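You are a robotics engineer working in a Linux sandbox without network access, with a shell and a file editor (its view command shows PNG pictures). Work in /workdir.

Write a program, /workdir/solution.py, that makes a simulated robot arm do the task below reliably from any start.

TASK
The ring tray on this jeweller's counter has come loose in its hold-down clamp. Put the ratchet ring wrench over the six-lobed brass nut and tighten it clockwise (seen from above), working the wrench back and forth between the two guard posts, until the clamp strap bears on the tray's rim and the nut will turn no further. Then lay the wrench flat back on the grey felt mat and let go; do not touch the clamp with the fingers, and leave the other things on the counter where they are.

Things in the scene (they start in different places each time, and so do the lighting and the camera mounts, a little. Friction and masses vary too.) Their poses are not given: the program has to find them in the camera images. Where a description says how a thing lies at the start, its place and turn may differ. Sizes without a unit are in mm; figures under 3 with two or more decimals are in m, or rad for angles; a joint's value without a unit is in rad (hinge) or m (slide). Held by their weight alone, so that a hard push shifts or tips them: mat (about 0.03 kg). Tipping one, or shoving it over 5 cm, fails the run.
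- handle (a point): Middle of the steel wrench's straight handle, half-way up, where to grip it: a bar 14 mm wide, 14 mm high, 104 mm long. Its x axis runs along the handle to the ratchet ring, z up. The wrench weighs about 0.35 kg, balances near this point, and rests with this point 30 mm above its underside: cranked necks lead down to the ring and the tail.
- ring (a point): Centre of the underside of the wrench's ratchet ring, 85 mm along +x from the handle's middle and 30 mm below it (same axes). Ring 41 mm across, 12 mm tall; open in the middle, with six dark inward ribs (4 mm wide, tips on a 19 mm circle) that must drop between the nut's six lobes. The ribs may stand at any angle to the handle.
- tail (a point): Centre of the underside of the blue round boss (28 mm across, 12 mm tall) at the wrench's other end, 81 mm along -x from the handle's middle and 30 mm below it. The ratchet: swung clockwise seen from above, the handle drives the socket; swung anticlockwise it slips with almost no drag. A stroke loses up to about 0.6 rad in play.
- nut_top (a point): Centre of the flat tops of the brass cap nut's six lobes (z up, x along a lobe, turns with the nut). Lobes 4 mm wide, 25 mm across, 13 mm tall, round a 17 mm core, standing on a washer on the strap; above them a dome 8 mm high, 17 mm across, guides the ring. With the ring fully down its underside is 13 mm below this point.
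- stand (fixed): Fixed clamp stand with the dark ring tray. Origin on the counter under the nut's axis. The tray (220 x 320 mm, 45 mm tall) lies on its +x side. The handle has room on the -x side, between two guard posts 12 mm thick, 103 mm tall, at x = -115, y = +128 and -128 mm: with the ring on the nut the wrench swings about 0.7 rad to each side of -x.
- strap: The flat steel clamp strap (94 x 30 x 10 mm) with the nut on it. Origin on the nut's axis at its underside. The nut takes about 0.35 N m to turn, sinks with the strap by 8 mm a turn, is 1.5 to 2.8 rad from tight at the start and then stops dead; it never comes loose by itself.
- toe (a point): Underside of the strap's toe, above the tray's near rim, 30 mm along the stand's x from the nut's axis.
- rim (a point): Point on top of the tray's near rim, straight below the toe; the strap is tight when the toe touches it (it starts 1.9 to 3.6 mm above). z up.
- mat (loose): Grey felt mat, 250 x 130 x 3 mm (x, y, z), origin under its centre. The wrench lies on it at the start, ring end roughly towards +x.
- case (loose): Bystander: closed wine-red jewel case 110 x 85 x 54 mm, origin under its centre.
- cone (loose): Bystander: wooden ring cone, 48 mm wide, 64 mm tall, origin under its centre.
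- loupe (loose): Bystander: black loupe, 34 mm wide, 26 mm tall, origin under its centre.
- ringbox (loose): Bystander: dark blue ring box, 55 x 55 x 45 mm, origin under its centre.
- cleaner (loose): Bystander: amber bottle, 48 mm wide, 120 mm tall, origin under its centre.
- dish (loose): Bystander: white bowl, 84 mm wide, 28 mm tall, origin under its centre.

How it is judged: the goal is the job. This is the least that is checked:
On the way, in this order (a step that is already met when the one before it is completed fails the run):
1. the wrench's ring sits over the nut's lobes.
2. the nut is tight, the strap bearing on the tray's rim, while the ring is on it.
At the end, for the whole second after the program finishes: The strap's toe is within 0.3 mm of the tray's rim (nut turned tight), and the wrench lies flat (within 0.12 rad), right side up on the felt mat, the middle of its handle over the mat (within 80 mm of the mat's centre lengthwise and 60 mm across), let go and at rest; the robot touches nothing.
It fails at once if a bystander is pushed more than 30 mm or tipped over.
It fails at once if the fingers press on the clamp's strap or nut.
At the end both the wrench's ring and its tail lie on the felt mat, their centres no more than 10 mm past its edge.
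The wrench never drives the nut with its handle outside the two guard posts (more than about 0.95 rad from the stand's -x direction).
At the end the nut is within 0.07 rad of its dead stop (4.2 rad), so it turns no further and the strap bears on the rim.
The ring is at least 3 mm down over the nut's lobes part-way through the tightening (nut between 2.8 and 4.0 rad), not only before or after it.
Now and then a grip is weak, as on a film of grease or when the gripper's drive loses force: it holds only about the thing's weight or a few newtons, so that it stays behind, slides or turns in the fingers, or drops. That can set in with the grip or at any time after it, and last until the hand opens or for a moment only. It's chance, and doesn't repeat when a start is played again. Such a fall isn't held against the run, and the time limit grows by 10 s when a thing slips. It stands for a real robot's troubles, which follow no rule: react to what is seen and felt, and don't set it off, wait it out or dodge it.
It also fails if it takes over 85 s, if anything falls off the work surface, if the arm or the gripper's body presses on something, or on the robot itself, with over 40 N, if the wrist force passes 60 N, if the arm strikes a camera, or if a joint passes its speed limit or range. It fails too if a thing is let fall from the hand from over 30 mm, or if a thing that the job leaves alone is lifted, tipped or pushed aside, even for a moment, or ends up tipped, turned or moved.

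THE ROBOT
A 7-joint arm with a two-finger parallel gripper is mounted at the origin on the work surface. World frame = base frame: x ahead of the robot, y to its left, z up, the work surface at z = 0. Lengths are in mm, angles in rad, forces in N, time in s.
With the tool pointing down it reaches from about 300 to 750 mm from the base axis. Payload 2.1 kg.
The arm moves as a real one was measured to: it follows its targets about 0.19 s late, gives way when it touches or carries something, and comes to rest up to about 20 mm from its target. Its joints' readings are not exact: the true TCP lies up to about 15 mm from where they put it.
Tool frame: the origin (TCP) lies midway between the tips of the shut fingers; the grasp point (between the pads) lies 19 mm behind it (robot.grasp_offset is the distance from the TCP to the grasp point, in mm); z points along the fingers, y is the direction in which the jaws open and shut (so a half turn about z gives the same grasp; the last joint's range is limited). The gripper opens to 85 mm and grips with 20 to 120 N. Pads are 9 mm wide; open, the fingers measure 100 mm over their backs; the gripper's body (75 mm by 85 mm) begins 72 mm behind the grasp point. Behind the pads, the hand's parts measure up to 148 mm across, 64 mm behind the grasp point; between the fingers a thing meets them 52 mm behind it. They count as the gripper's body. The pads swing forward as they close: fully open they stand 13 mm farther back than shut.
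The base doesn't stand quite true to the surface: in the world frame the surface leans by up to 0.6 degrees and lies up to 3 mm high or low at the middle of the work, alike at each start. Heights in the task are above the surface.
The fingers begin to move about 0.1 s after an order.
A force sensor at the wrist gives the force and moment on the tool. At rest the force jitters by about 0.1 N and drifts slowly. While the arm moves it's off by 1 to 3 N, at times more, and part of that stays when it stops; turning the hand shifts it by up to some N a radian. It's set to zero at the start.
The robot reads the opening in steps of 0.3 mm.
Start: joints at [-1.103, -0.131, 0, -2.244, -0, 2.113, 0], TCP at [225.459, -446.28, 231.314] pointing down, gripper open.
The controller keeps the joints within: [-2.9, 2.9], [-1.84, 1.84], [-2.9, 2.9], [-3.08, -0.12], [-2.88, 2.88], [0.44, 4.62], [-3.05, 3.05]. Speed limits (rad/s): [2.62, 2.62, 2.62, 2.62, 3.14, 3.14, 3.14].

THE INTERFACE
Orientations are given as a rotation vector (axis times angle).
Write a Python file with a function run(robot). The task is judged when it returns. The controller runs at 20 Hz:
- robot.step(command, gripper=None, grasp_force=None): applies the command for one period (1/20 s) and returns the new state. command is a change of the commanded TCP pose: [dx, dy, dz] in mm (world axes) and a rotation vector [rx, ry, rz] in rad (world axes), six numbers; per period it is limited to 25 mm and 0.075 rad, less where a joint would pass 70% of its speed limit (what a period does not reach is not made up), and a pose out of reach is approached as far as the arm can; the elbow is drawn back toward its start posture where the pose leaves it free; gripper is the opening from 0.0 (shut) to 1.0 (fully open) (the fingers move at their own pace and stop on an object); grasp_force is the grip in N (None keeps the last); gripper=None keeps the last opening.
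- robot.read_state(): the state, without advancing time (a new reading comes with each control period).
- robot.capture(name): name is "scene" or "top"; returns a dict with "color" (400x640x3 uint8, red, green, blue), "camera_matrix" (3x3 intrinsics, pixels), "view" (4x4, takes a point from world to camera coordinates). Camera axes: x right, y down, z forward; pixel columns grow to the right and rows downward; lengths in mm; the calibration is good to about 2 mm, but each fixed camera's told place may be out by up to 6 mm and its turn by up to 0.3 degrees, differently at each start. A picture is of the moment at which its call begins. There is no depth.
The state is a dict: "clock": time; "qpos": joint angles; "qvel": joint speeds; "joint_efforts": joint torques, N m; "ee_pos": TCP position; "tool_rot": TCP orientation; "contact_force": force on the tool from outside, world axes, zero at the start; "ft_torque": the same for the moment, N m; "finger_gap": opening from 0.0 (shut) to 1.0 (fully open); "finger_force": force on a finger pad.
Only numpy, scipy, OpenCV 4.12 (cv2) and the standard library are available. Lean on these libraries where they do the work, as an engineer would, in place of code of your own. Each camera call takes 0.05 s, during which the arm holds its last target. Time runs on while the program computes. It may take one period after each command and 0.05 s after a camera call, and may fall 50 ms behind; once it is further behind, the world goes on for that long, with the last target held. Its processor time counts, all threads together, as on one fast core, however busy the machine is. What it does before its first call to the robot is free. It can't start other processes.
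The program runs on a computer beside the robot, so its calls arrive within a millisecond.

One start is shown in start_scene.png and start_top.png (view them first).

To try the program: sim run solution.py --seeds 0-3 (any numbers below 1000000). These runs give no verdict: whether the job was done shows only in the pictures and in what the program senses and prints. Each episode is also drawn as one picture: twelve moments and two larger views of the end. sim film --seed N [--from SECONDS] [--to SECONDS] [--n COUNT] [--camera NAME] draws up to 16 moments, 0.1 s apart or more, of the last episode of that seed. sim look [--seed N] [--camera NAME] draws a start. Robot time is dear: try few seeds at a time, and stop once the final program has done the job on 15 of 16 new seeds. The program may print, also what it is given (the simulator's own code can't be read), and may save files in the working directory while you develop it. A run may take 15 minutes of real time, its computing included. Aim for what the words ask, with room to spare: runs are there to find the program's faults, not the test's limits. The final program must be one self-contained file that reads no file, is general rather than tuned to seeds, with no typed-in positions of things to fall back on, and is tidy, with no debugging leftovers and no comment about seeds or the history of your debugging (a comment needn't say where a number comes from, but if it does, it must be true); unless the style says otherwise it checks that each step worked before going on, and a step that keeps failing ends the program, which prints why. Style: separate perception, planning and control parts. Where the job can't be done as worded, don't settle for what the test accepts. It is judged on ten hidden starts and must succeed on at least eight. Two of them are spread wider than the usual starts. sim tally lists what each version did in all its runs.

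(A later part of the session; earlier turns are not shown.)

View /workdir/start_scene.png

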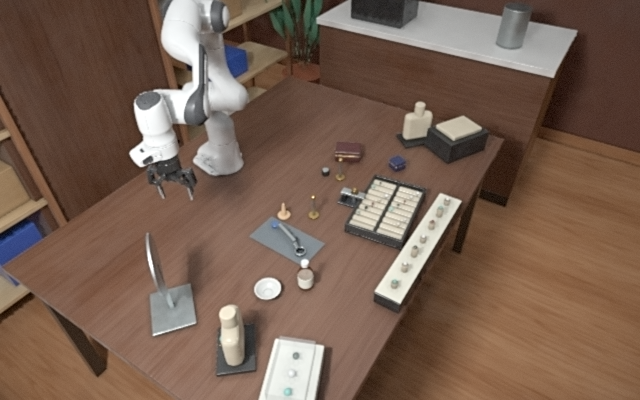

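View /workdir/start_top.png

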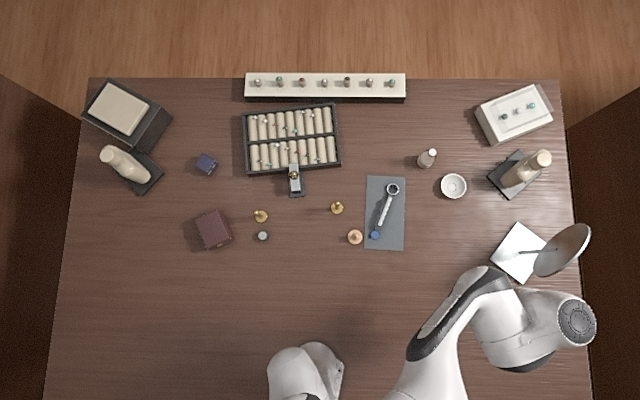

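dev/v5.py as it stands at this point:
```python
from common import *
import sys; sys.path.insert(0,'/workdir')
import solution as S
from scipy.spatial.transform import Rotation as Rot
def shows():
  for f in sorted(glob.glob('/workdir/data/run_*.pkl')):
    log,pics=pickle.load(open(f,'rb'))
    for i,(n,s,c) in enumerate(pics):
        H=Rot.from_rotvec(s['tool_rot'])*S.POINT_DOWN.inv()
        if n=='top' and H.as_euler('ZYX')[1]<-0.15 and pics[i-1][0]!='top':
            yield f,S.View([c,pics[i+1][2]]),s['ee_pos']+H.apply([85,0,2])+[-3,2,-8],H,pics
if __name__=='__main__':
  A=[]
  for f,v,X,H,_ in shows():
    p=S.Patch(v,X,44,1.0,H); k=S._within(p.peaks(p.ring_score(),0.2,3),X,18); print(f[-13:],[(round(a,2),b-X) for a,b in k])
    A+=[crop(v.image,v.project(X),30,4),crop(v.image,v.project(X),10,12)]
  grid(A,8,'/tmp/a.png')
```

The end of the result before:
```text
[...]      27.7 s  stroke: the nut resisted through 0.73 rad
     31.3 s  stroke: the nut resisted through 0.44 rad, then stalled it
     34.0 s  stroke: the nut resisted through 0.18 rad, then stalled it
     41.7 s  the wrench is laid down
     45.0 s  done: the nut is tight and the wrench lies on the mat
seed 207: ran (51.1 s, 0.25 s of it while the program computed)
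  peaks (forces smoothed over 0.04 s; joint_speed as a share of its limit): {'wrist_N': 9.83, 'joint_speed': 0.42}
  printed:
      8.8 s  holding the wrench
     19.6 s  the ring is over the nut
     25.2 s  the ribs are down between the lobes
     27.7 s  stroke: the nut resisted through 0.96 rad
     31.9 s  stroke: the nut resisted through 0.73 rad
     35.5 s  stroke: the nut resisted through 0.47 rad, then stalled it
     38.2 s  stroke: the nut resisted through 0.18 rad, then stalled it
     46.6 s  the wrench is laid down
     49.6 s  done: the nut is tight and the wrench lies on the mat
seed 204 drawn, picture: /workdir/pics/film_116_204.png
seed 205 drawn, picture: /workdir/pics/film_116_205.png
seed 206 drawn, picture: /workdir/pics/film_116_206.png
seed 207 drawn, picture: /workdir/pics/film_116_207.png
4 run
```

```bash
cd /workdir && grep -n "def \|^class " solution.py | sed -n 1,200p; grep -n "STALL\|SWING\|TIGHT" solution.py; cat dev/wrap.py | head -80; ls data | grep run_ | head -50; cat dev/pr.py
```

```bash
cd /workdir && sed -n 760,1010p solution.py
```

```text
45:class Failure(Exception):
49:class Setback(Exception):
53:def wrap(angle):
57:def heading(vector):
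61:def turn(yaw, pitch=0.0):
65:def point_of(pose, local):
70:def pose_with(local, at, yaw, pitch=0.0):
85:class View:
88:    def __init__(self, frames, shift=(0.0, 0.0)):
95:    def project(self, points):
99:    def at_height(self, point, z):
105:class Patch:
108:    def __init__(self, view, centre, half_size, cell, plane=LEVEL):
120:    def point(self, col_row):
123:    def tint(self, weights):
127:    def _kernel_grid(self, half_size):
132:    def spot_score(self, layer, radius):
138:    def ring_score(self):
158:    def peaks(self, score, floor, count):
171:def _within(peaks, guess, reach):
175:def spots_near(view, guess, reach, weights, radius, floor):
181:def tails_near(view, guess, reach):
185:def rings_near(view, guess, reach, plane=LEVEL, floor=0.55):
191:class Stand:
195:    def feet(self):
200:def find_stand(top):
217:def scene_shift(scene, stand):
227:def find_cones(top, stand):
236:def find_wrench_ends(top):
251:def _bar_score(top, tail, ring):
260:def wrench_through(ring, tail):
267:def flat_wrench(top, ends):
274:def hanging_wrench(stand, yaw):
279:def ring_over_nut(top, ends, stand):
283:def fallen_wrench(top, scene, ends):
300:def _cross(eye, point, other_eye, other_point):
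307:def find_mat(top, place):
326:class Hold:
333:    def __init__(self):
338:    def offset(self):
343:    def offset_spread(self):
347:    def grip(self):
352:    def pitch(self):
355:    def in_hand(self, local, state=None):
360:    def in_world(self, reading, local, state=None):
365:    def wrench(self, reading):
368:    def touched(self, read_height, true_height):
372:    def grasped(self, reading, wrench):
382:    def travelled(self, spread):
386:    def loosened(self):
392:    def correct(self, view, reading, sightings, blur):
394:        def misfit(state):
400:    def _forget(self, indices, spread):
404:    def _update(self, misfit, spread):
414:def see_held_wrench(scene, reading, hold):
429:def tail_astray(scene, reading, hold):
449:def reachable_yaw(position, yaw):
455:def lean(pitch):
459:def grasp_pose(wrench, hold, along=0.0):
465:def grip_places(wrench, stand):
476:def fit_for_work(hold):
482:def working_pitch(stand, cones):
492:def carry_pose(hold, local, at, yaw, pitch=0.0):
497:def with_clearance(hold, pose, height):
503:def lookout_pose(hand):
510:def show_pose(hold, stand, top):
522:def path(start, goal, speed):
532:def sweep(start, goal, rate):
539:def over_mat(wrench, mat):
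555:class Arm:
558:    def __init__(self, robot):
571:    def reading(self):
574:    def yaw(self):
577:    def force(self, periods):
580:    def moment(self, periods):
583:    def capture(self, camera, count):
593:    def _error(self):
599:    def tick(self, target, servo=ALL_AXES):
618:    def _watch_grip(self):
626:    def _grips_fully(self):
629:    def stay(self, seconds, servo=ALL_AXES):
633:    def take_stock(self):
640:    def move(self, goal, speed=180.0):
648:    def rise_to(self, height):
652:    def settle(self, tolerance, patience):
660:    def feel_down(self, travel, speed, push, free):
671:    def close(self):
680:    def release(self):
690:class RingOnNut:
697:    def __init__(self, arm, hold, free_load):
706:    def load(self, periods):
709:    def torque(self, periods):
714:    def height(self):
719:    def is_down(self):
722:    def tick(self, yaw, rise=None, touching=True):
735:    def lower(self):
746:    def tilt(self, pitch):
752:    def swing(self, yaw, rate):
756:    def engage(self, yaw):
764:    def _rock_down(self):
773:    def drive(self, yaw, rate):
785:    def lift(self):
804:class Job:
807:    def __init__(self, robot):
820:    def say(self, text):
823:    def look(self, camera, count):
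827:    def do(self):
836:    def carry_on(self):
862:    def survey(self):
876:    def spot_wrench_on_mat(self, top):
883:    def step_aside(self):
888:    def locate(self):
907:    def pick_up(self):
928:    def hover_over(self, grasp, opening):
934:    def reach_on_mat(self, wrench):
951:    def reach_off_mat(self, wrench):
966:    def check_hold(self):
980:    def rise_clear(self):
988:    def measure_hold(self):
1007:    def seat(self):
1034:    def check_on_nut(self):
1041:    def swing_back(self):
1047:    def engage(self):
1061:    def tighten(self):
1080:    def hang_on_nut(self):
1085:    def put_on_mat(self):
1108:def run(robot):
441:SWING = 0.6              # to each side; the tail would meet a post at 0.72
486:        in_sector = abs(wrap(heading(towards_nut) - stand.yaw)) < SWING + 0.25
694:    STALL_TORQUE = 0.85
781:            if self.torque(2) > self.STALL_TORQUE:
1045:        self.ring.swing(self.stand.yaw + SWING, 1.0)
1052:            if ring.is_down() or ring.engage(self.stand.yaw - SWING):
1057:            ring.swing(self.stand.yaw + SWING, 0.7)
1067:            stalled, resisted = ring.drive(middle - SWING, 0.55)
1072:                ring.swing(np.clip(arm.yaw() + 0.2, middle, middle + SWING), 0.8)
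"""dev wrapper: runs solution.py, logging states and pictures; FAULT may inject hand openings"""
import sys,pickle,time,traceback,numpy as np
sys.path.insert(0,'/workdir')
import solution as S
class Rec:
    def __init__(s,r,fault=None): s.r=r;s.log=[];s.pics=[];s.grasp_offset=r.grasp_offset;s.fault=fault;s.st=None
    def read_state(s): s.st=s.r.read_state(); return s.st
    def step(s,c,g=None,f=None):
        if s.fault: g,f=s.fault(s,g,f)
        s.st=s.r.step(c,g,f); s.log.append(dict(s.st,cmd=np.array(c),g=g))
        if s.st['clock']>83.5 and not getattr(s,'d',0): s.d=1; name='data/run_%d.pkl'%(time.time()*1000%1e9); pickle.dump((s.log,s.pics),open(name,'wb')); print(name)
        return s.st
    def capture(s,n):
        c=s.r.capture(n); s.pics.append((n,s.st,c)); return c
def go(robot,fault=None,main=None):
    np.set_printoptions(precision=3,suppress=True,linewidth=200)
    r=Rec(robot,fault)
    try: (main or S.run)(r)
    except Exception: print(traceback.format_exc())
    name='data/run_%d.pkl'%(time.time()*1000%1e9); pickle.dump((r.log,r.pics),open(name,'wb')); print(name)
def run(robot): go(robot)
def spy():
    J=S.Job; R=S.RingOnNut
    o=J.check_hold
    def ch(self):
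        b=self.hold.state.copy(); n=o(self); print('        hold',n,self.hold.state); return n
    J.check_hold=ch
    o2=S.tail_astray
    def ta(sc,rd,h):
        v=o2(sc,rd,h); d=h.in_world(rd,S.TAIL_MARK); t=S.tails_near(sc,d,70); print('        astray %.1f  h %.1f  tail z %.1f'%(v,h.in_world(rd,S.RING)[2]-S.LOBE_TOP,d[2]-6),sc.project(t[0][1])-sc.project(d) if t else None); return v
    S.tail_astray=ta
    o3=S.Hold.correct
    def co(self,view,rd,si,blur):
        if blur==0.25: print('        top innov',si[0][1]-self.in_world(rd,S.RING_MARK))
        return o3(self,view,rd,si,blur)
    S.Hold.correct=co
    o4=J.seat
    def se(self):
        o4(self); print('        landed',self.hold.in_world(self.arm.reading(),S.RING)-self.stand.nut)
    J.seat=se
    o5=J.locate
    def lo(self):
        o5(self); print('        located',self.wrench,self.rests_on,'mat',self.mat[[0,1,3]])
    J.locate=lo
spy()
run_219953836.pkl
run_219961665.pkl
run_220024116.pkl
run_220043206.pkl
run_220043387.pkl
run_220043820.pkl
run_220046349.pkl
run_220058332.pkl
run_220058409.pkl
run_220393429.pkl
run_220397013.pkl
run_220398167.pkl
run_220401457.pkl
run_220458268.pkl
run_220469835.pkl
run_220580173.pkl
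run_220809097.pkl
run_220832811.pkl
run_220988825.pkl
run_221146354.pkl
run_221152554.pkl
run_221317780.pkl
run_221402116.pkl
run_221724172.pkl
run_221811023.pkl
run_221875301.pkl
run_221877972.pkl
run_221964028.pkl
run_221968339.pkl
run_222087458.pkl
run_222166772.pkl
run_222317361.pkl
from common import *
from plot import plot
import sys
from scipy.spatial.transform import Rotation as Rot
log,_=pickle.load(open('/workdir/'+sys.argv[1],'rb'))
a,b=(float(x) for x in sys.argv[2:4]) if len(sys.argv)>2 else (0,999)
log=[l for l in log if a<=l['clock']<=b]
g=lambda k:np.array([l[k] for l in log]); t=g('clock')
H=Rot.from_rotvec(g('tool_rot'))*Rot.from_rotvec([np.pi,0,0]); eu=H.as_euler('ZYX'); ring=g('ee_pos')+H.apply([85,0,-11])
F=g('contact_force');T=g('ft_torque');tau=T[:,2]-np.cross(H.apply([.085,0,0]),F)[:,2]
plot(t,[('yaw,pitch,roll',eu),('ring xy',ring[:,:2]-np.median(ring[:,:2],0),(-12,12)),('ring z',ring[:,2],(np.median(ring[:,2])-12,np.median(ring[:,2])+35)),('gap,ff',np.c_[g('finger_gap'),g('finger_force')/600],(0,.3)),('F',F),('Tz,tau',np.c_[T[:,2],tau]),('Txy hand',H.inv().apply(T)[:,:2],(-1.5,1.5))],'/tmp/b.png',H=180)
```

```text
                return self._rock_down()
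            self.tick(angle)
        return False

    def _rock_down(self):
        centre = self.arm.yaw() + 0.03
        self.swing(centre, 1.0)
        for i in range(round(2 / PERIOD)):
            if self.is_down():
                return True
            self.tick(centre + 0.07 * np.sin(i / 2))
        return False

    def drive(self, yaw, rate):
        """A clockwise stroke. Returns whether it stalled, and through what angle the nut resisted."""
        resisted = 0.0
        for angle in np.r_[sweep(self.arm.target[3], yaw, rate), [yaw] * 3]:
            before = self.arm.yaw()
            self.tick(angle)
            if self.torque(3) > self.DRIVE_TORQUE:
                resisted += before - self.arm.yaw()
            if self.torque(2) > self.STALL_TORQUE:
                return True, resisted
        return False, resisted

    def lift(self):
        """Draw the ring off the nut, rocking it if it binds; tells whether it came free."""
        yaw = self.arm.target[3]
        for i in range(round(5 / PERIOD)):
            if self.height() > DOME_HEIGHT + 6:
                self.arm.take_stock()
                return True
            self.fully_down &= self.is_down()
            binds = self.load(2)[2] < -8
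            self.tick(yaw + 0.06 * binds * np.sin(i / 2), rise=0.0 if binds else 1.6)
        return False


# ----------------------------------------------------------------------------------------- job

TIME_LIMIT = 85.0
MAX_SETBACKS = 6


class Job:
    """The steps of the task. Each checks its result; a setback leads to a fresh grip."""

    def __init__(self, robot):
        self.arm = Arm(robot)
        self.top = self.stand = self.mat = None
        self.shift = (0.0, 0.0)          # of the scene camera's pictures
        self.wrench = None               # its pose at rest; None while it is held or not yet found
        self.rests_on = "mat"            # or "nut" or "counter"
        self.calibration = Hold()        # the last hold that proved true, from which each grip starts
        self.hold = None
        self.free_load = (-WRENCH_WEIGHT * UP, np.zeros(3))      # force and moment, wrench held clear
        self.ring = None                 # a RingOnNut while the held wrench is on the nut
        self.pitch = 0.0                 # of the wrench on the nut
        self.stalled = self.tight = False

    def say(self, text):
        print(f"{self.arm.state['clock']:5.1f} s  {text}")

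    def look(self, camera, count):
        frames, reading = self.arm.capture(camera, count)
        return View(frames, self.shift if camera == "scene" else (0.0, 0.0)), reading

    def do(self):
        self.survey()
        for _ in range(MAX_SETBACKS + 1):
            try:
                return self.carry_on()
            except Setback as setback:
                self.say(f"setback: {setback}")
        raise Failure("too many setbacks")

    def carry_on(self):
        """Take the job from whatever state it is in to its end."""
        if self.arm.carrying:
            if self.ring and self.ring.fully_down:
                self.hang_on_nut()
            else:
                self.put_on_mat()
        if self.wrench is None:
            self.locate()
        if self.tight and self.rests_on == "mat":
            return
        self.pick_up()
        if not self.tight:
            if not self.ring:
                self.seat()
            self.engage()
            self.tighten()
        self.put_on_mat()
        if self.arm.state["clock"] > TIME_LIMIT - 6:
            self.say("no time is left for a last look at the wrench")
            self.arm.rise_to(CARRY_HEIGHT / 2)
            return
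        self.locate()
        if self.rests_on != "mat":
            raise Setback("the wrench does not lie on the mat")

    def survey(self):
        """Find the stand, and the wrench on its mat, which the parked arm may be hiding."""
        self.top, _ = self.look("top", 3)
        scene, _ = self.look("scene", 3)
        self.stand = find_stand(self.top)
        if self.stand is None:
            raise Failure("the clamp and its guard posts are not to be seen")
        self.shift = scene_shift(scene, self.stand)
        self.pitch = working_pitch(self.stand, find_cones(self.top, self.stand))
        if not self.spot_wrench_on_mat(self.top):
            self.step_aside()
            if not self.spot_wrench_on_mat(self.look("top", 3)[0]):
                raise Failure("the wrench on its mat is not to be seen")

    def spot_wrench_on_mat(self, top):
        ends = find_wrench_ends(top)
        if ends is not None:
            self.wrench = flat_wrench(top, ends)
            self.mat = find_mat(top, self.wrench)
        return self.mat is not None

    def step_aside(self):
        self.arm.rise_to(CARRY_HEIGHT + 20)
        self.arm.move(lookout_pose(self.arm.target), 260)
        self.arm.stay(0.2)

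    def locate(self):
        """Take the empty hand out of the way and find the wrench."""
        self.ring = None
        if self.arm.opening == 0.0:
            self.arm.release()
        self.step_aside()
        top, _ = self.look("top", 2)
        ends = find_wrench_ends(top)
        if ends is None:
            raise Failure("the wrench is out of sight or has fallen on its side")
        mat = find_mat(top, self.mat)
        self.mat = self.mat if mat is None else mat
        if ring_over_nut(top, ends, self.stand):
            self.rests_on, self.wrench = "nut", hanging_wrench(self.stand, heading(ends[0] - ends[1]))
        elif over_mat(flat_wrench(top, ends), self.mat):
            self.rests_on, self.wrench = "mat", flat_wrench(top, ends)
        else:
            self.rests_on, self.wrench = "counter", fallen_wrench(top, self.look("scene", 2)[0], ends)

    def pick_up(self):
        """Grip the wrench where it rests; one that hangs on the nut is set to work there."""
        arm, wrench = self.arm, self.wrench
        self.wrench, self.hold = None, copy.deepcopy(self.calibration)
        if self.rests_on == "mat":
            self.reach_on_mat(wrench)
        else:
            self.reach_off_mat(wrench)
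        grasp = arm.target
        if not arm.close():
            self.say("the grip is weak or empty; closing again")
            arm.release()
            arm.move(grasp, 60)
            if not arm.close():
                raise Setback("the fingers got no firm hold of the handle")
        self.hold.grasped(arm.reading(), wrench)
        self.say("holding the wrench")
        if self.rests_on == "nut":
            self.ring = RingOnNut(arm, self.hold, self.free_load)
            self.ring.tilt(self.pitch)

    def hover_over(self, grasp, opening):
        arm = self.arm
        arm.opening = opening
        arm.rise_to(CARRY_HEIGHT)
        arm.move(np.r_[grasp[:2], CARRY_HEIGHT + 15, grasp[3:]], 220)

    def reach_on_mat(self, wrench):
        """Touch the mat with the fingertips to learn its height, then rise to the handle."""
        arm, hold = self.arm, self.hold
        grasp = grasp_pose(wrench, hold)
        self.hover_over(grasp, WIDE)
        arm.move(grasp + np.r_[0, 0, 14, 0, 0], 130)
        arm.settle(3.0, 0.3)
        if not arm.feel_down(70, 30, 3.5, arm.force(5)[2]):
            raise Setback("the fingers did not find the mat")
        height = arm.target[2] + TIP_SETBACK
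        if height > MAT_TOP + 24:
            raise Setback("a finger came down on something other than the mat")
        hold.touched(height, MAT_TOP)
        self.calibration.touched(height, MAT_TOP)
        arm.move(grasp_pose(wrench, hold), 60)
        arm.settle(2.0, 0.4)

    def reach_off_mat(self, wrench):
        """Feel down to the handle of a wrench that is off the mat, at the first unobstructed place."""
        arm = self.arm
        self.hover_over(grasp_pose(wrench, self.hold), NARROW if self.hold.offset_spread < 5 else WIDE)
        for along in grip_places(wrench, self.stand):
            grasp = grasp_pose(wrench, self.hold, along)
            arm.move(grasp + np.r_[0, 0, 50, 0, 0], 130)
            arm.settle(2.0, 0.6)
            blocked = arm.feel_down(50, 35, 3.0, arm.force(5)[2])
            if not blocked or arm.target[2] < grasp[2] + 7:
                arm.settle(2.0, 0.3)
                return
            arm.rise_to(grasp[2] + 55)
        raise Failure("the fingers cannot get round the wrench's handle where it lies")

    def check_hold(self):
        """Bring the hold up to date from the scene camera; returns how many ends it saw."""
        scene, reading = self.look("scene", 2)
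        sightings = see_held_wrench(scene, reading, self.hold)
        if sightings:
            moved = self.hold.loosened()
            moved.correct(scene, reading, sightings, 0.5)
            if np.any(np.abs(moved.grip - self.hold.grip) > [12, 10, 0.1]):
                self.say("the wrench has shifted in the fingers")
                self.hold = moved
            else:
                self.hold.correct(scene, reading, sightings, 0.5)
        return len(sightings)

    def rise_clear(self):
        """Lift the held wrench, off the nut if it is on it, to the carrying height."""
        if self.ring:
            if not self.ring.lift():
                raise Setback("the ring binds on the nut")
            self.ring = None
        self.arm.rise_to(with_clearance(self.hold, self.arm.target, CARRY_HEIGHT)[2])

    def measure_hold(self):
        """Above the nut, show the wrench to the scene camera and its ring to the top camera."""
        arm = self.arm
        self.rise_clear()
        arm.move(carry_pose(self.hold, RING, np.r_[self.stand.nut[:2], CARRY_HEIGHT], self.stand.yaw))
        arm.settle(5.0, 0.3)
        ends_seen = self.check_hold()
        if not fit_for_work(self.hold):
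            raise Setback("the wrench sits badly in the fingers")
        arm.move(show_pose(self.hold, self.stand, self.top))
        arm.settle(5.0, 0.5)
        top, reading = self.look("top", 2)
        rings = rings_near(top, self.hold.in_world(reading, RING_MARK), 12 if ends_seen == 2 else 25,
                           turn(*self.hold.wrench(reading)[3:]), floor=0.45)
        if rings:
            self.hold.correct(top, reading, [(RING_MARK, rings[0][1])], 0.25)
        elif ends_seen < 2:
            raise Setback("neither camera sees the ring in the hand")

    def seat(self):
        """Put the ring over the nut's dome, down onto or between the lobes."""
        arm = self.arm
        yaw = self.stand.yaw + SEAT_ANGLE
```

```bash
cd /workdir && sed -n 686,760p solution.py; sed -n 1005,1114p solution.py
cat > /tmp/st.py <<'E'
import pickle,glob,numpy as np
from scipy.spatial.transform import Rotation as Rot
for f in sorted(glob.glob('/workdir/data/run_*.pkl'))[-45:]:
    try: log,_=pickle.load(open(f,'rb'))
    except Exception: continue
    g=lambda k:np.array([l[k] for l in log]); t=g('clock')
    H=Rot.from_rotvec(g('tool_rot'))*Rot.from_rotvec([np.pi,0,0]); eu=H.as_euler('ZYX')
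    F=g('contact_force');T=g('ft_torque');tau=T[:,2]-np.cross(H.apply([.085,0,0]),F)[:,2]
    idx=np.where((abs(tau[1:])>0.8)&(abs(tau[:-1])<=0.8))[0]
    if len(idx)==0: continue
    m=(t>t[idx[0]]-9)&(t<t[idx[0]])
    print(f[-13:],[(round(t[i],1),round(eu[i,0],2),np.round(F[i,:2],1).tolist()) for i in idx][:3],'range',eu[m,0].min().round(2),eu[m,0].max().round(2))
E
python3 /tmp/st.py
```

```text
        self.stay(0.2, NO_AXES)
        self.take_stock()


class RingOnNut:
    """Works the wrench about its ring, which is pressed lightly down and gives way to the nut."""
    PRESS = 3.0
    DRIVE_TORQUE = 0.2
    STALL_TORQUE = 0.85
    GIVE = 0.6           # mm by which the ring yields in the pads for each newton on it

    def __init__(self, arm, hold, free_load):
        self.arm, self.hold = arm, hold
        self.free_force, self.free_moment = free_load
        self.lever = hold.in_hand(RING)
        self.centre = point_of(arm.target, self.lever)
        self.pitch = arm.target[4]
        self.press = self.PRESS
        self.fully_down = False

    def load(self, periods):
        return self.arm.force(periods) - self.free_force

    def torque(self, periods):
        """The nut's resistance to clockwise turning."""
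        lever = self.arm.reading()[1].apply(self.lever) / 1000
        return (self.arm.moment(periods) - self.free_moment - np.cross(lever, self.load(periods)))[2]

    def height(self):
        """Of the ring's underside, where it bears, over the tops of the lobes."""
        edges = self.hold.in_world(self.arm.reading(), RING + [[15, 0, 0], [-15, 0, 0]])
        return edges[:, 2].min() + self.GIVE * self.load(3)[2] - LOBE_TOP

    def is_down(self):
        return self.height() < 4.5 - LOBE_HEIGHT

    def tick(self, yaw, rise=None, touching=True):
        """One period at a yaw, yielding to side loads and, unless told how to rise, pressing down."""
        load = self.load(2)
        if touching:
            self.centre[:2] += np.clip(0.15 * load[:2], -0.8, 0.8)
        if rise is None:
            too_deep = self.height() < -LOBE_HEIGHT - 9
            rise = np.clip(0.25 * (load[2] - self.press), 0.0 if too_deep else -0.8, 1.0)
        self.centre[2] += rise
        pitch = self.arm.target[4] + np.clip(self.pitch - self.arm.target[4], -0.015, 0.015)
        servo = np.array([0, 0, 0, 1, 1, 0] if touching else [1, 1, 0, 1, 1, 1])
        self.arm.tick(pose_with(self.lever, self.centre, yaw, pitch), servo)

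    def lower(self):
        """Let the ring down until it rests on something."""
        heights = deque(maxlen=8)
        touching = False
        for _ in range(round(5 / PERIOD)):
            touching = touching or (self.load(3)[2] > 1.5 and self.height() < DOME_HEIGHT + 6)
            self.tick(self.arm.target[3], touching=touching)
            heights.append(self.height())
            if touching and self.load(5)[2] > 0.7 * self.press and np.ptp(heights) < 0.7:
                return

    def tilt(self, pitch):
        """Bring the wrench to a pitch, turning it about the ring."""
        self.pitch = lean(pitch - self.hold.pitch)
        for _ in range(round(abs(self.pitch - self.arm.target[4]) / 0.015) + 6):
            self.tick(self.arm.target[3])

    def swing(self, yaw, rate):
        for angle in sweep(self.arm.target[3], yaw, rate):
            self.tick(angle)

    def engage(self, yaw):
        """Turn slowly clockwise on the lobes until the ribs catch, then work the ring down."""
        for angle in sweep(self.arm.target[3], yaw, 0.35):
            if self.height() < -5 or self.torque(3) > self.DRIVE_TORQUE:
                return self._rock_down()
            raise Setback("neither camera sees the ring in the hand")

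    def seat(self):
        """Put the ring over the nut's dome, down onto or between the lobes."""
        arm = self.arm
        yaw = self.stand.yaw + SEAT_ANGLE
        self.measure_hold()
        for aim in SEAT_TRIES:
            nut = self.stand.nut + np.r_[aim, 0.0]
            arm.move(carry_pose(self.hold, RING, nut + 26 * UP, yaw, self.pitch))
            arm.settle(4.0, 0.4)
            self.check_hold()
            if not fit_for_work(self.hold):
                raise Setback("the wrench sits badly in the fingers")
            arm.move(carry_pose(self.hold, RING, nut + 16 * UP, yaw, self.pitch))
            arm.settle(1.5, 0.6)
            self.free_load = arm.force(6), arm.moment(6)
            self.ring = RingOnNut(arm, self.hold, self.free_load)
            self.ring.lower()
            self.check_on_nut()
            if self.ring.height() < DOME_HEIGHT - 2.5:
                self.calibration = copy.deepcopy(self.hold)
                self.say("the ring is over the nut")
                return
            self.say("the ring sits on the dome")
            self.ring.lift()
            self.ring = None
        raise Setback("the ring does not go over the dome")

    def check_on_nut(self):
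        """Make sure by its tail that the wrench has not slipped, so that the ring's depth is known."""
        scene, reading = self.look("scene", 1)
        if tail_astray(scene, reading, self.hold) > 3.5:
            raise Setback("the wrench has shifted in the fingers")
        self.ring.fully_down |= self.ring.is_down()

    def swing_back(self):
        """The idle stroke, with a look at the wrench half-way."""
        self.ring.swing(max(self.stand.yaw + 0.1, self.arm.yaw() + 0.15), 1.0)
        self.check_on_nut()
        self.ring.swing(self.stand.yaw + SWING, 1.0)

    def engage(self):
        """Get the ribs right down between the lobes, pressing harder after each vain pass."""
        ring = self.ring
        for extra in (0.0, 1.0, 2.0, 2.0):
            ring.press = ring.PRESS + extra
            if ring.is_down() or ring.engage(self.stand.yaw - SWING):
                ring.press = ring.PRESS
                self.check_on_nut()
                self.say("the ribs are down between the lobes")
                return
            ring.swing(self.stand.yaw + SWING, 0.7)
            self.check_on_nut()
        raise Setback("the ribs do not drop between the lobes")

    def tighten(self):
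        """Stroke until the nut stalls the wrench, and then does so again without having turned."""
        arm, ring, middle = self.arm, self.ring, self.stand.yaw
        for _ in range(9):
            if arm.target[3] < middle + 0.3:
                self.swing_back()
            stalled, resisted = ring.drive(middle - SWING, 0.55)
            self.say(f"stroke: the nut resisted through {resisted:.2f} rad" + ", then stalled it" * stalled)
            self.tight = self.stalled and stalled and resisted < 0.35
            self.stalled = stalled
            if self.tight:
                ring.swing(np.clip(arm.yaw() + 0.2, middle, middle + SWING), 0.8)
                self.check_on_nut()
                return
            if not stalled and resisted < 0.1:
                ring.fully_down = False
                self.engage()
        raise Failure("the nut does not come to a stop")

    def hang_on_nut(self):
        """Let the wrench down to hang on the nut and let go of it, for a fresh grip."""
        self.ring.tilt(HANGING_PITCH)
        self.arm.release()

    def put_on_mat(self):
        """Lay the held wrench on the mat and let go."""
        arm = self.arm
        if self.ring or not over_mat(self.hold.wrench(arm.reading()), self.mat):
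            self.rise_clear()
            self.check_hold()
            place = carry_pose(self.hold, (RING + TAIL) / 2, self.mat[:3], self.mat[3])
            arm.move(with_clearance(self.hold, place, CARRY_HEIGHT))
        arm.stay(0.15)
        self.hold.travelled(6.0)
        clearance = 20 if self.check_hold() else 60
        now = self.hold.wrench(arm.reading())
        place = carry_pose(self.hold, np.zeros(3), now[:3], arm.target[3])
        arm.move(with_clearance(self.hold, place, clearance), 130)
        arm.settle(3.0, 0.2)
        free = arm.force(5)[2]
        askew = abs(place[4] + self.hold.pitch) > 0.1       # then pressing turns it flat in the fingers
        if not arm.feel_down(clearance + 90, 30, WRENCH_WEIGHT + (12 if askew else 2), free):
            raise Failure("the wrench does not come to rest on the mat")
        arm.release()
        self.say("the wrench is laid down")


def run(robot):
    job = Job(robot)
    try:
        job.do()
        job.say("done: the nut is tight and the wrench lies on the mat")
    except Failure as failure:
        job.say(f"gave up: {failure}")
219953836.pkl [(np.float64(27.1), np.float64(-0.2), [2.5, -1.0]), (np.float64(29.8), np.float64(0.17), [1.9, -2.8])] range -0.54 0.57
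219961665.pkl [(np.float64(35.6), np.float64(0.03), [-1.8, -2.8]), (np.float64(38.0), np.float64(0.05), [-1.3, -3.2])] range -0.67 0.46
220393429.pkl [(np.float64(29.9), np.float64(-0.37), [-1.6, -2.0]), (np.float64(32.6), np.float64(-0.02), [-0.8, -3.1])] range -0.74 0.39
220397013.pkl [(np.float64(34.3), np.float64(-0.01), [0.3, -1.9]), (np.float64(37.1), np.float64(0.34), [-0.6, -3.0])] range -0.38 0.75
220398167.pkl [(np.float64(36.7), np.float64(0.09), [-1.8, -2.0]), (np.float64(39.0), np.float64(0.09), [-1.3, -2.4])] range -0.63 0.5
220401457.pkl [(np.float64(37.4), np.float64(-0.26), [0.2, 0.8]), (np.float64(40.2), np.float64(0.09), [-0.5, -1.1])] range -0.58 0.55
220458268.pkl [(np.float64(34.0), np.float64(-0.39), [0.2, 0.2]), (np.float64(36.7), np.float64(-0.03), [-1.1, -2.0])] range -0.76 0.34
220469835.pkl [(np.float64(36.9), np.float64(-0.13), [0.4, -2.3]), (np.float64(39.7), np.float64(0.23), [1.2, -1.2])] range -0.5 0.63
220580173.pkl [(np.float64(32.5), np.float64(-0.07), [0.2, -2.0]), (np.float64(35.2), np.float64(0.28), [1.1, -2.3])] range -0.43 0.69
220809097.pkl [(np.float64(31.5), np.float64(0.18), [-0.0, -2.7]), (np.float64(33.8), np.float64(0.21), [1.2, -2.0])] range -0.51 0.62
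220988825.pkl [(np.float64(36.4), np.float64(-0.43), [0.7, -0.6]), (np.float64(39.4), np.float64(-0.05), [-2.8, -1.7])] range -0.4 0.4
221317780.pkl [(np.float64(49.8), np.float64(0.07), [-1.3, -0.9]), (np.float64(52.2), np.float64(0.07), [-1.6, -1.0])] range -1.03 0.48
221402116.pkl [(np.float64(45.0), np.float64(-0.44), [-1.6, 0.2]), (np.float64(47.9), np.float64(-0.12), [2.1, -1.2])] range -0.73 0.36
221724172.pkl [(np.float64(41.7), np.float64(-0.08), [-1.4, -0.6]), (np.float64(44.4), np.float64(0.28), [-1.5, -1.3])] range -0.42 0.68
221811023.pkl [(np.float64(38.4), np.float64(-0.01), [-1.8, -2.2]), (np.float64(41.2), np.float64(0.32), [-2.0, -1.4])] range -0.38 0.73
221964028.pkl [(np.float64(29.8), np.float64(-0.23), [1.3, -0.6]), (np.float64(32.5), np.float64(0.14), [-2.3, -1.5])] range -0.55 0.55
221968339.pkl [(np.float64(37.6), np.float64(0.03), [-2.2, -1.6]), (np.float64(39.9), np.float64(0.05), [-0.8, -2.4])] range -0.66 0.45
222087458.pkl [(np.float64(36.8), np.float64(-0.29), [0.7, -2.6]), (np.float64(39.5), np.float64(0.06), [0.3, -3.0])] range -0.64 0.5
222166772.pkl [(np.float64(32.6), np.float64(-0.28), [-0.5, -1.0]), (np.float64(35.4), np.float64(0.04), [-0.2, -1.2])] range -0.63 0.5
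222317361.pkl [(np.float64(57.4), np.float64(0.21), [0.9, -2.1]), (np.float64(59.7), np.float64(0.23), [0.9, -2.8])] range -0.49 0.64
```

```bash
cd /workdir && sim run solution.py --seeds 208-211
```

```text
seed 208: ran (46.52 s, 0.27 s of it while the program computed)
  peaks (forces smoothed over 0.04 s; joint_speed as a share of its limit): {'wrist_N': 8.61, 'joint_speed': 0.57}
  printed:
      7.2 s  holding the wrench
     18.9 s  the ring is over the nut
     20.9 s  the ribs are down between the lobes
     24.5 s  stroke: the nut resisted through 0.62 rad
     28.7 s  stroke: the nut resisted through 0.73 rad
     32.2 s  stroke: the nut resisted through 0.42 rad, then stalled it
     34.9 s  stroke: the nut resisted through 0.15 rad, then stalled it
     41.9 s  the wrench is laid down
     45.1 s  done: the nut is tight and the wrench lies on the mat
seed 209: ran (51.23 s, 0.28 s of it while the program computed)
  peaks (forces smoothed over 0.04 s; joint_speed as a share of its limit): {'wrist_N': 8.69, 'joint_speed': 0.39}
  printed:
      6.7 s  holding the wrench
     17.1 s  the ring is over the nut
     22.8 s  the ribs are down between the lobes
     25.4 s  stroke: the nut resisted through 0.72 rad
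     29.6 s  stroke: the nut resisted through 0.76 rad
     33.8 s  stroke: the nut resisted through 0.77 rad
     36.7 s  stroke: the nut resisted through 0.17 rad, then stalled it
     39.0 s  stroke: the nut resisted through 0.20 rad, then stalled it
     46.5 s  the wrench is laid down
     49.8 s  done: the nut is tight and the wrench lies on the mat
seed 210: ran (49.88 s, 0.28 s of it while the program computed)
  peaks (forces smoothed over 0.04 s; joint_speed as a share of its limit): {'wrist_N': 14.36, 'joint_speed': 0.44}
  printed:
      8.5 s  holding the wrench
     19.0 s  the ring is over the nut
     22.9 s  the ribs are down between the lobes
     26.9 s  stroke: the nut resisted through 0.57 rad
     31.1 s  stroke: the nut resisted through 0.73 rad
     34.7 s  stroke: the nut resisted through 0.42 rad, then stalled it
     37.4 s  stroke: the nut resisted through 0.15 rad, then stalled it
     45.5 s  the wrench is laid down
     48.4 s  done: the nut is tight and the wrench lies on the mat
seed 211: ran (49.83 s, 0.28 s of it while the program computed)
  peaks (forces smoothed over 0.04 s; joint_speed as a share of its limit): {'wrist_N': 9.92, 'joint_speed': 0.51}
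  printed:
      9.8 s  holding the wrench
     14.8 s  the wrench has shifted in the fingers
     21.8 s  the ring is over the nut
     23.2 s  the ribs are down between the lobes
     26.6 s  stroke: the nut resisted through 0.60 rad
     30.8 s  stroke: the nut resisted through 0.73 rad
     34.4 s  stroke: the nut resisted through 0.42 rad, then stalled it
     37.1 s  stroke: the nut resisted through 0.17 rad, then stalled it
     45.3 s  the wrench is laid down
     48.4 s  done: the nut is tight and the wrench lies on the mat
seed 208 drawn, picture: /workdir/pics/film_120_208.png
seed 209 drawn, picture: /workdir/pics/film_120_209.png
seed 210 drawn, picture: /workdir/pics/film_120_210.png
seed 211 drawn, picture: /workdir/pics/film_120_211.png
4 run
```

```bash
cd /workdir && sim run solution.py --seeds 212-215
```

```text
seed 212: ran (55.33 s, 0.28 s of it while the program computed)
  peaks (forces smoothed over 0.04 s; joint_speed as a share of its limit): {'wrist_N': 9.9, 'joint_speed': 0.54}
  printed:
      8.9 s  holding the wrench
     19.9 s  the ring is over the nut
     23.6 s  the ribs are down between the lobes
     27.7 s  stroke: the nut resisted through 0.87 rad
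     31.9 s  stroke: the nut resisted through 0.73 rad
     36.1 s  stroke: the nut resisted through 0.73 rad
     39.6 s  stroke: the nut resisted through 0.42 rad, then stalled it
     42.3 s  stroke: the nut resisted through 0.18 rad, then stalled it
     50.7 s  the wrench is laid down
     53.9 s  done: the nut is tight and the wrench lies on the mat
seed 213: ran (48.56 s, 0.26 s of it while the program computed)
  peaks (forces smoothed over 0.04 s; joint_speed as a share of its limit): {'wrist_N': 10.12, 'joint_speed': 0.57}
  printed:
      7.4 s  holding the wrench
     12.3 s  the wrench has shifted in the fingers
     18.3 s  the ring is over the nut
     21.6 s  the ribs are down between the lobes
     25.5 s  stroke: the nut resisted through 0.60 rad
     29.7 s  stroke: the nut resisted through 0.71 rad
     33.3 s  stroke: the nut resisted through 0.44 rad, then stalled it
     36.1 s  stroke: the nut resisted through 0.17 rad, then stalled it
     43.8 s  the wrench is laid down
     47.1 s  done: the nut is tight and the wrench lies on the mat
seed 214: ran (58.49 s, 0.34 s of it while the program computed)
  peaks (forces smoothed over 0.04 s; joint_speed as a share of its limit): {'wrist_N': 10.0, 'joint_speed': 0.44}
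  printed:
      6.7 s  holding the wrench
      7.3 s  setback: the wrench slipped out of the fingers
     17.3 s  holding the wrench
     28.8 s  the ring is over the nut
     28.9 s  the ribs are down between the lobes
     31.2 s  stroke: the nut resisted through 0.87 rad
     35.5 s  stroke: the nut resisted through 0.73 rad
     39.6 s  stroke: the nut resisted through 0.73 rad
     43.2 s  stroke: the nut resisted through 0.44 rad, then stalled it
     46.0 s  stroke: the nut resisted through 0.17 rad, then stalled it
     53.8 s  the wrench is laid down
     57.0 s  done: the nut is tight and the wrench lies on the mat
seed 215: ran (49.58 s, 0.28 s of it while the program computed)
  peaks (forces smoothed over 0.04 s; joint_speed as a share of its limit): {'wrist_N': 11.58, 'joint_speed': 0.51}
  printed:
      6.0 s  holding the wrench
     16.3 s  the ring is over the nut
     19.8 s  the ribs are down between the lobes
     23.8 s  stroke: the nut resisted through 0.62 rad
     28.0 s  stroke: the nut resisted through 0.73 rad
     32.2 s  stroke: the nut resisted through 0.72 rad
     35.1 s  stroke: the nut resisted through 0.15 rad, then stalled it
     37.4 s  stroke: the nut resisted through 0.20 rad, then stalled it
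     45.1 s  the wrench is laid down
     48.1 s  done: the nut is tight and the wrench lies on the mat
seed 212 drawn, picture: /workdir/pics/film_124_212.png
seed 213 drawn, picture: /workdir/pics/film_124_213.png
seed 214 drawn, picture: /workdir/pics/film_124_214.png
seed 215 drawn, picture: /workdir/pics/film_124_215.png
4 run
```

```bash
cd /workdir && cat > /tmp/m.py <<'E'
import cv2,glob,numpy as np
ends=[];diffs=[]
for s in range(200,216):
    im=cv2.imread(glob.glob(f'pics/film_*_{s}.png')[-1])
    e=im[675+110:675+340,110:490].copy(); cv2.putText(e,str(s),(4,16),0,.55,(0,255,255),2); ends.append(e)
    a=im[0:225,0:300].astype(int); b=im[450:675,900:1200].astype(int)
    d=np.clip(np.abs(a-b).max(2)*3,0,255).astype(np.uint8)
    o=(0.45*b).astype(np.uint8); o[...,1]=np.maximum(o[...,1],d*(d>70))
    o=cv2.resize(o[40:200,50:250],None,fx=1.9,fy=1.9); cv2.putText(o,str(s),(4,16),0,.55,(0,255,255),2); diffs.append(o)
g=lambda L:np.vstack([np.hstack(L[i:i+4]) for i in range(0,16,4)])
cv2.imwrite('/tmp/ends.png',g(ends)); cv2.imwrite('/tmp/diffs.png',g(diffs))
E
python3 /tmp/m.py; sim tally | tail -15; sim film --seed 214 --from 6.2 --to 9.2 --n 12
```

View /tmp/ends.png

View /tmp/diffs.png

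```text
versions 1-11: 86 runs
version 12, dev/f3.py: 1 runs, on seeds 12; peak wrist force 12 N, highest fall 0 mm, largest shift of a thing to be left alone 0 mm
version 13, dev/f4.py: 1 runs, on seeds 13; peak wrist force 9 N, highest fall 66 mm, largest shift of a thing to be left alone 60 mm
version 14, dev/e_eng.py: 2 runs, on seeds 11-12; peak wrist force 10 N, highest fall 0 mm, largest shift of a thing to be left alone 0 mm
version 15, dev/f5.py: 1 runs, on seeds 15; peak wrist force 17 N, highest fall 103 mm, largest shift of a thing to be left alone 0 mm
version 16, dev/who.py: 8 runs, on seeds 100-103,140-143; peak wrist force 0 N, highest fall 0 mm, largest shift of a thing to be left alone 0 mm
version 17, dev/wrap.py: 2 runs, on seeds 103,142; peak wrist force 11 N, highest fall 0 mm, largest shift of a thing to be left alone 0 mm
version 18, dev/f6.py: 2 runs, on seeds 20-21; peak wrist force 11 N, highest fall 40 mm, largest shift of a thing to be left alone 0 mm
version 19, dev/f7.py: 2 runs, on seeds 22-23; peak wrist force 10 N, highest fall 93 mm, largest shift of a thing to be left alone 1 mm
version 20, dev/f4.py: 1 runs, on seeds 14; peak wrist force 10 N, highest fall 0 mm, largest shift of a thing to be left alone 0 mm
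version 21, dev/f8.py: 1 runs, on seeds 25; peak wrist force 9 N, highest fall 0 mm, largest shift of a thing to be left alone 0 mm
version 22, dev/f9.py: 1 runs, on seeds 26; peak wrist force 17 N, highest fall 0 mm, largest shift of a thing to be left alone 0 mm
version 23, solution.py as it stands: 16 runs, on seeds 200-215; peak wrist force 14 N, highest fall 2 mm, largest shift of a thing to be left alone 0 mm
picture: /workdir/pics/part_1_214.png
```

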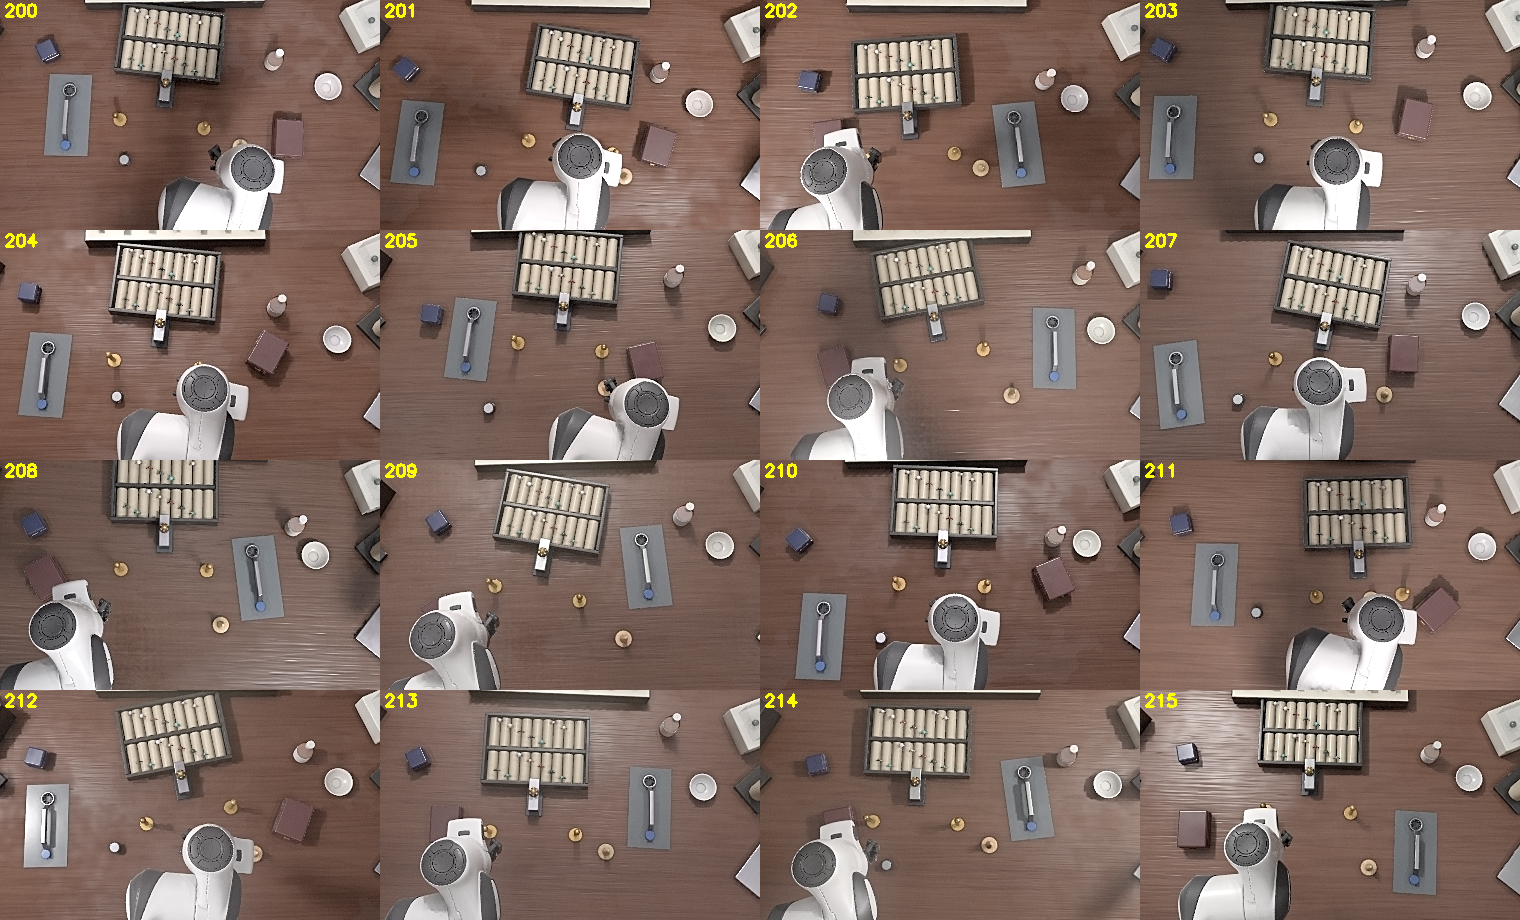

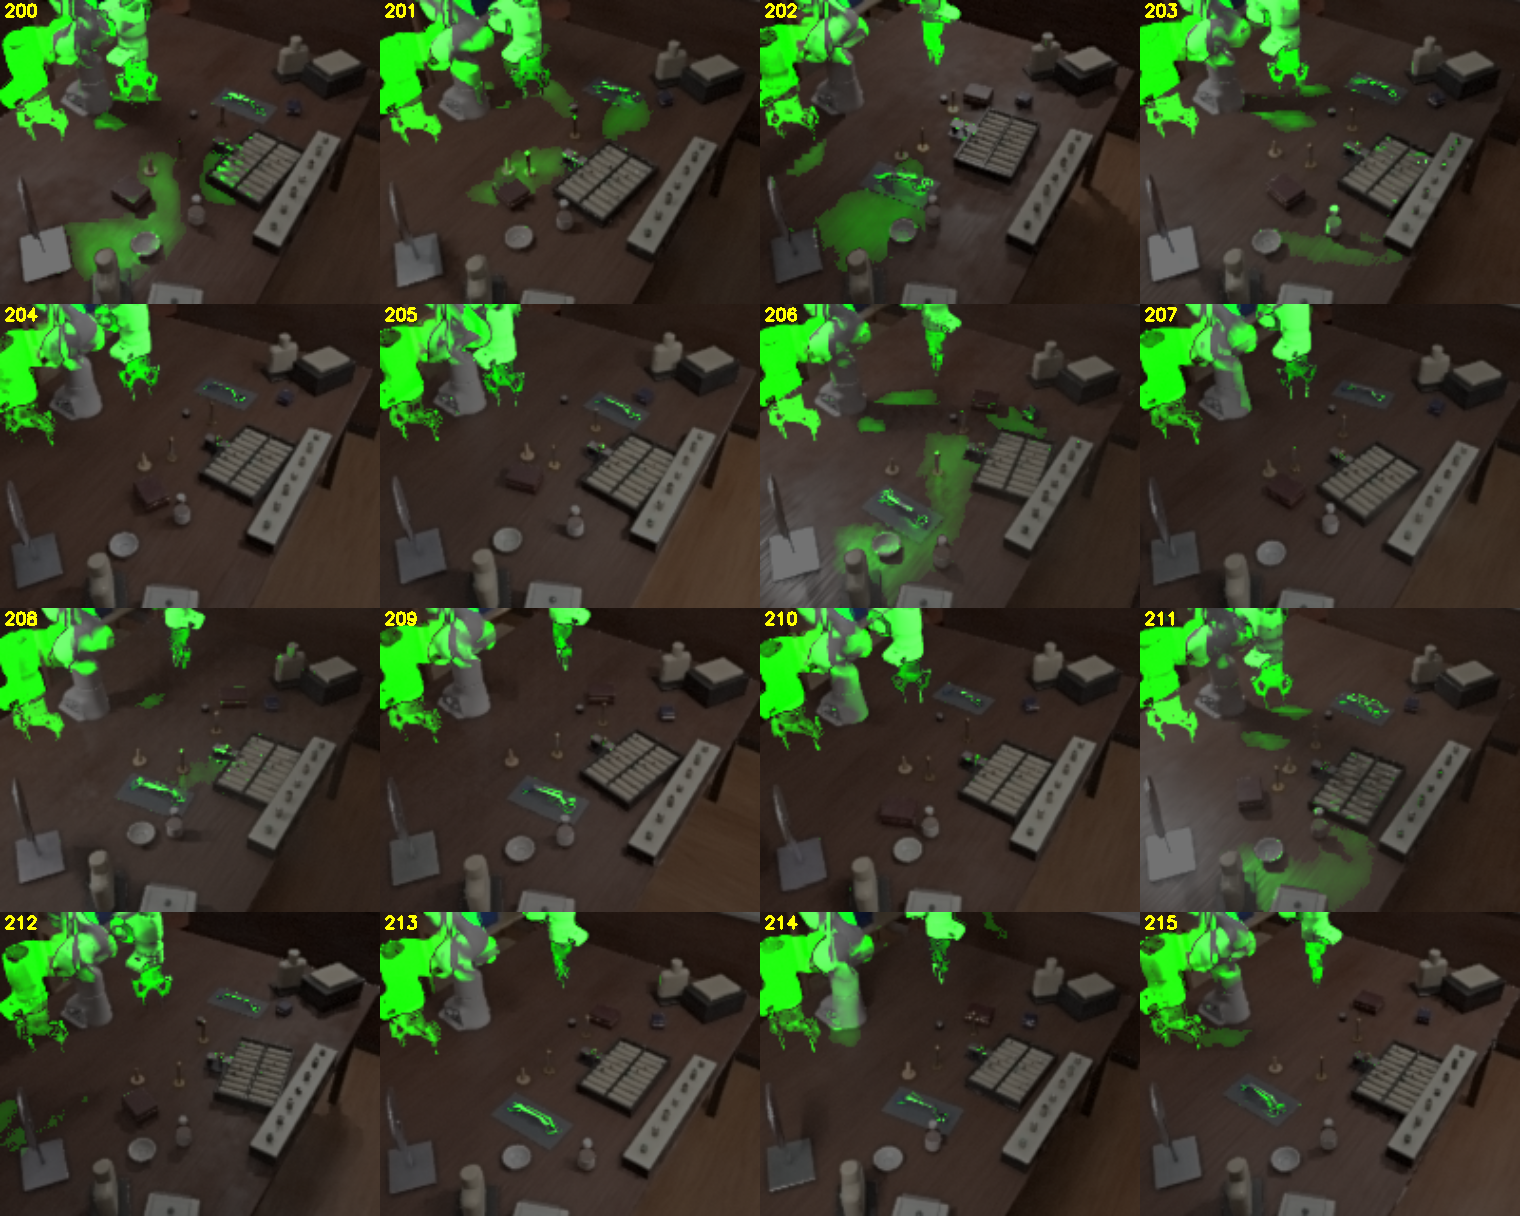

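```bash
cd /workdir && sim tally; grep -n -i "seed\|debug\|open(\|pickle\|imwrite" solution.py; sed -n 1,30p solution.py
```

View /workdir/pics/part_1_214.png

```text
versions 1-11: 86 runs
version 12, dev/f3.py: 1 runs, on seeds 12; peak wrist force 12 N, highest fall 0 mm, largest shift of a thing to be left alone 0 mm
version 13, dev/f4.py: 1 runs, on seeds 13; peak wrist force 9 N, highest fall 66 mm, largest shift of a thing to be left alone 60 mm
version 14, dev/e_eng.py: 2 runs, on seeds 11-12; peak wrist force 10 N, highest fall 0 mm, largest shift of a thing to be left alone 0 mm
version 15, dev/f5.py: 1 runs, on seeds 15; peak wrist force 17 N, highest fall 103 mm, largest shift of a thing to be left alone 0 mm
version 16, dev/who.py: 8 runs, on seeds 100-103,140-143; peak wrist force 0 N, highest fall 0 mm, largest shift of a thing to be left alone 0 mm
version 17, dev/wrap.py: 2 runs, on seeds 103,142; peak wrist force 11 N, highest fall 0 mm, largest shift of a thing to be left alone 0 mm
version 18, dev/f6.py: 2 runs, on seeds 20-21; peak wrist force 11 N, highest fall 40 mm, largest shift of a thing to be left alone 0 mm
version 19, dev/f7.py: 2 runs, on seeds 22-23; peak wrist force 10 N, highest fall 93 mm, largest shift of a thing to be left alone 1 mm
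version 20, dev/f4.py: 1 runs, on seeds 14; peak wrist force 10 N, highest fall 0 mm, largest shift of a thing to be left alone 0 mm
version 21, dev/f8.py: 1 runs, on seeds 25; peak wrist force 9 N, highest fall 0 mm, largest shift of a thing to be left alone 0 mm
version 22, dev/f9.py: 1 runs, on seeds 26; peak wrist force 17 N, highest fall 0 mm, largest shift of a thing to be left alone 0 mm
version 23, solution.py as it stands: 16 runs, on seeds 200-215; peak wrist force 14 N, highest fall 2 mm, largest shift of a thing to be left alone 0 mm
"""Tighten the tray clamp's nut with the ratchet ring wrench, then lay the wrench back on its mat.

Three parts (perception, planning, control) are followed by the job that strings them together.
Lengths are in mm, angles in rad, forces in N, moments in N m and times in s.

A pose is the array [x, y, z, yaw, pitch] of a frame with x along the wrench towards its ring and
z up; a positive pitch dips the ring. The hand's frame has its origin at the TCP, the wrench's at
the middle of its handle.
"""
import copy
from collections import deque
from dataclasses import dataclass

import cv2
import numpy as np
from scipy.spatial.transform import Rotation

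cv2.setNumThreads(1)

UP = np.array([0.0, 0.0, 1.0])
LEVEL = Rotation.identity()

RING = np.array([85.0, 0.0, -30.0])      # centre of the ring's underside, in the wrench's frame
TAIL = np.array([-81.0, 0.0, -30.0])     # the same for the blue boss
BOSS_HEIGHT = 12.0
HANDLE_HEIGHT = 30.0
RING_MARK = RING + 13 * UP               # the points that the detectors report
TAIL_MARK = TAIL + 6 * UP
WRENCH_SPAN = RING[0] - TAIL[0]
WRENCH_WEIGHT = 3.4
```

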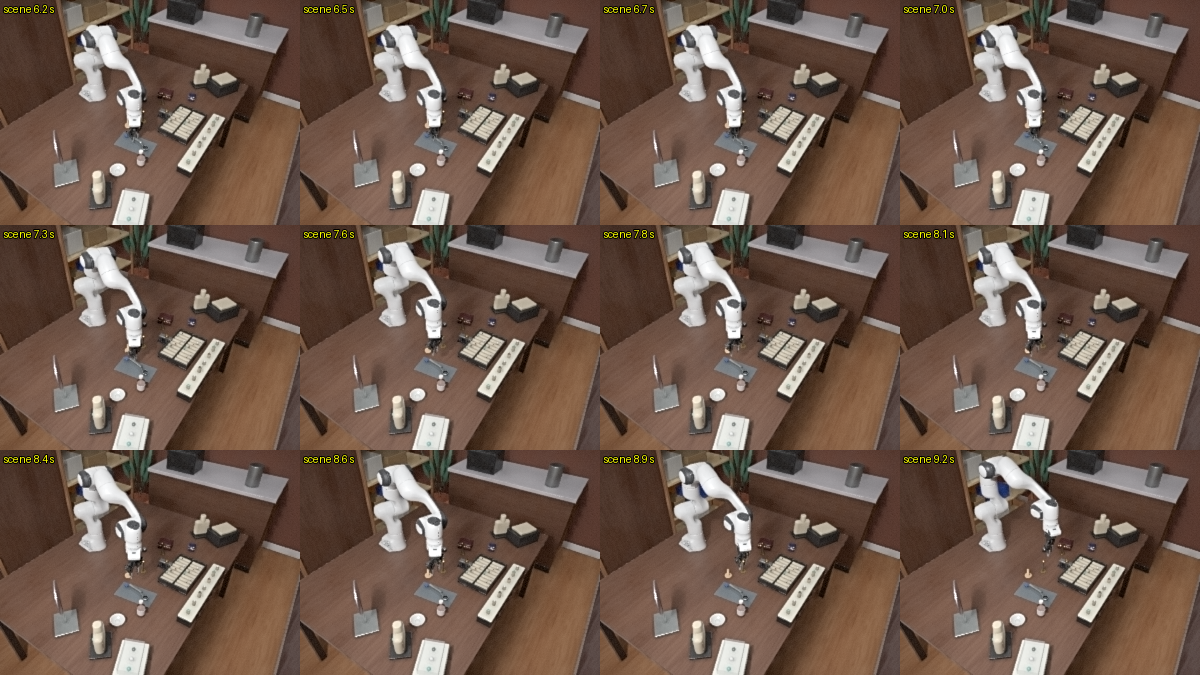

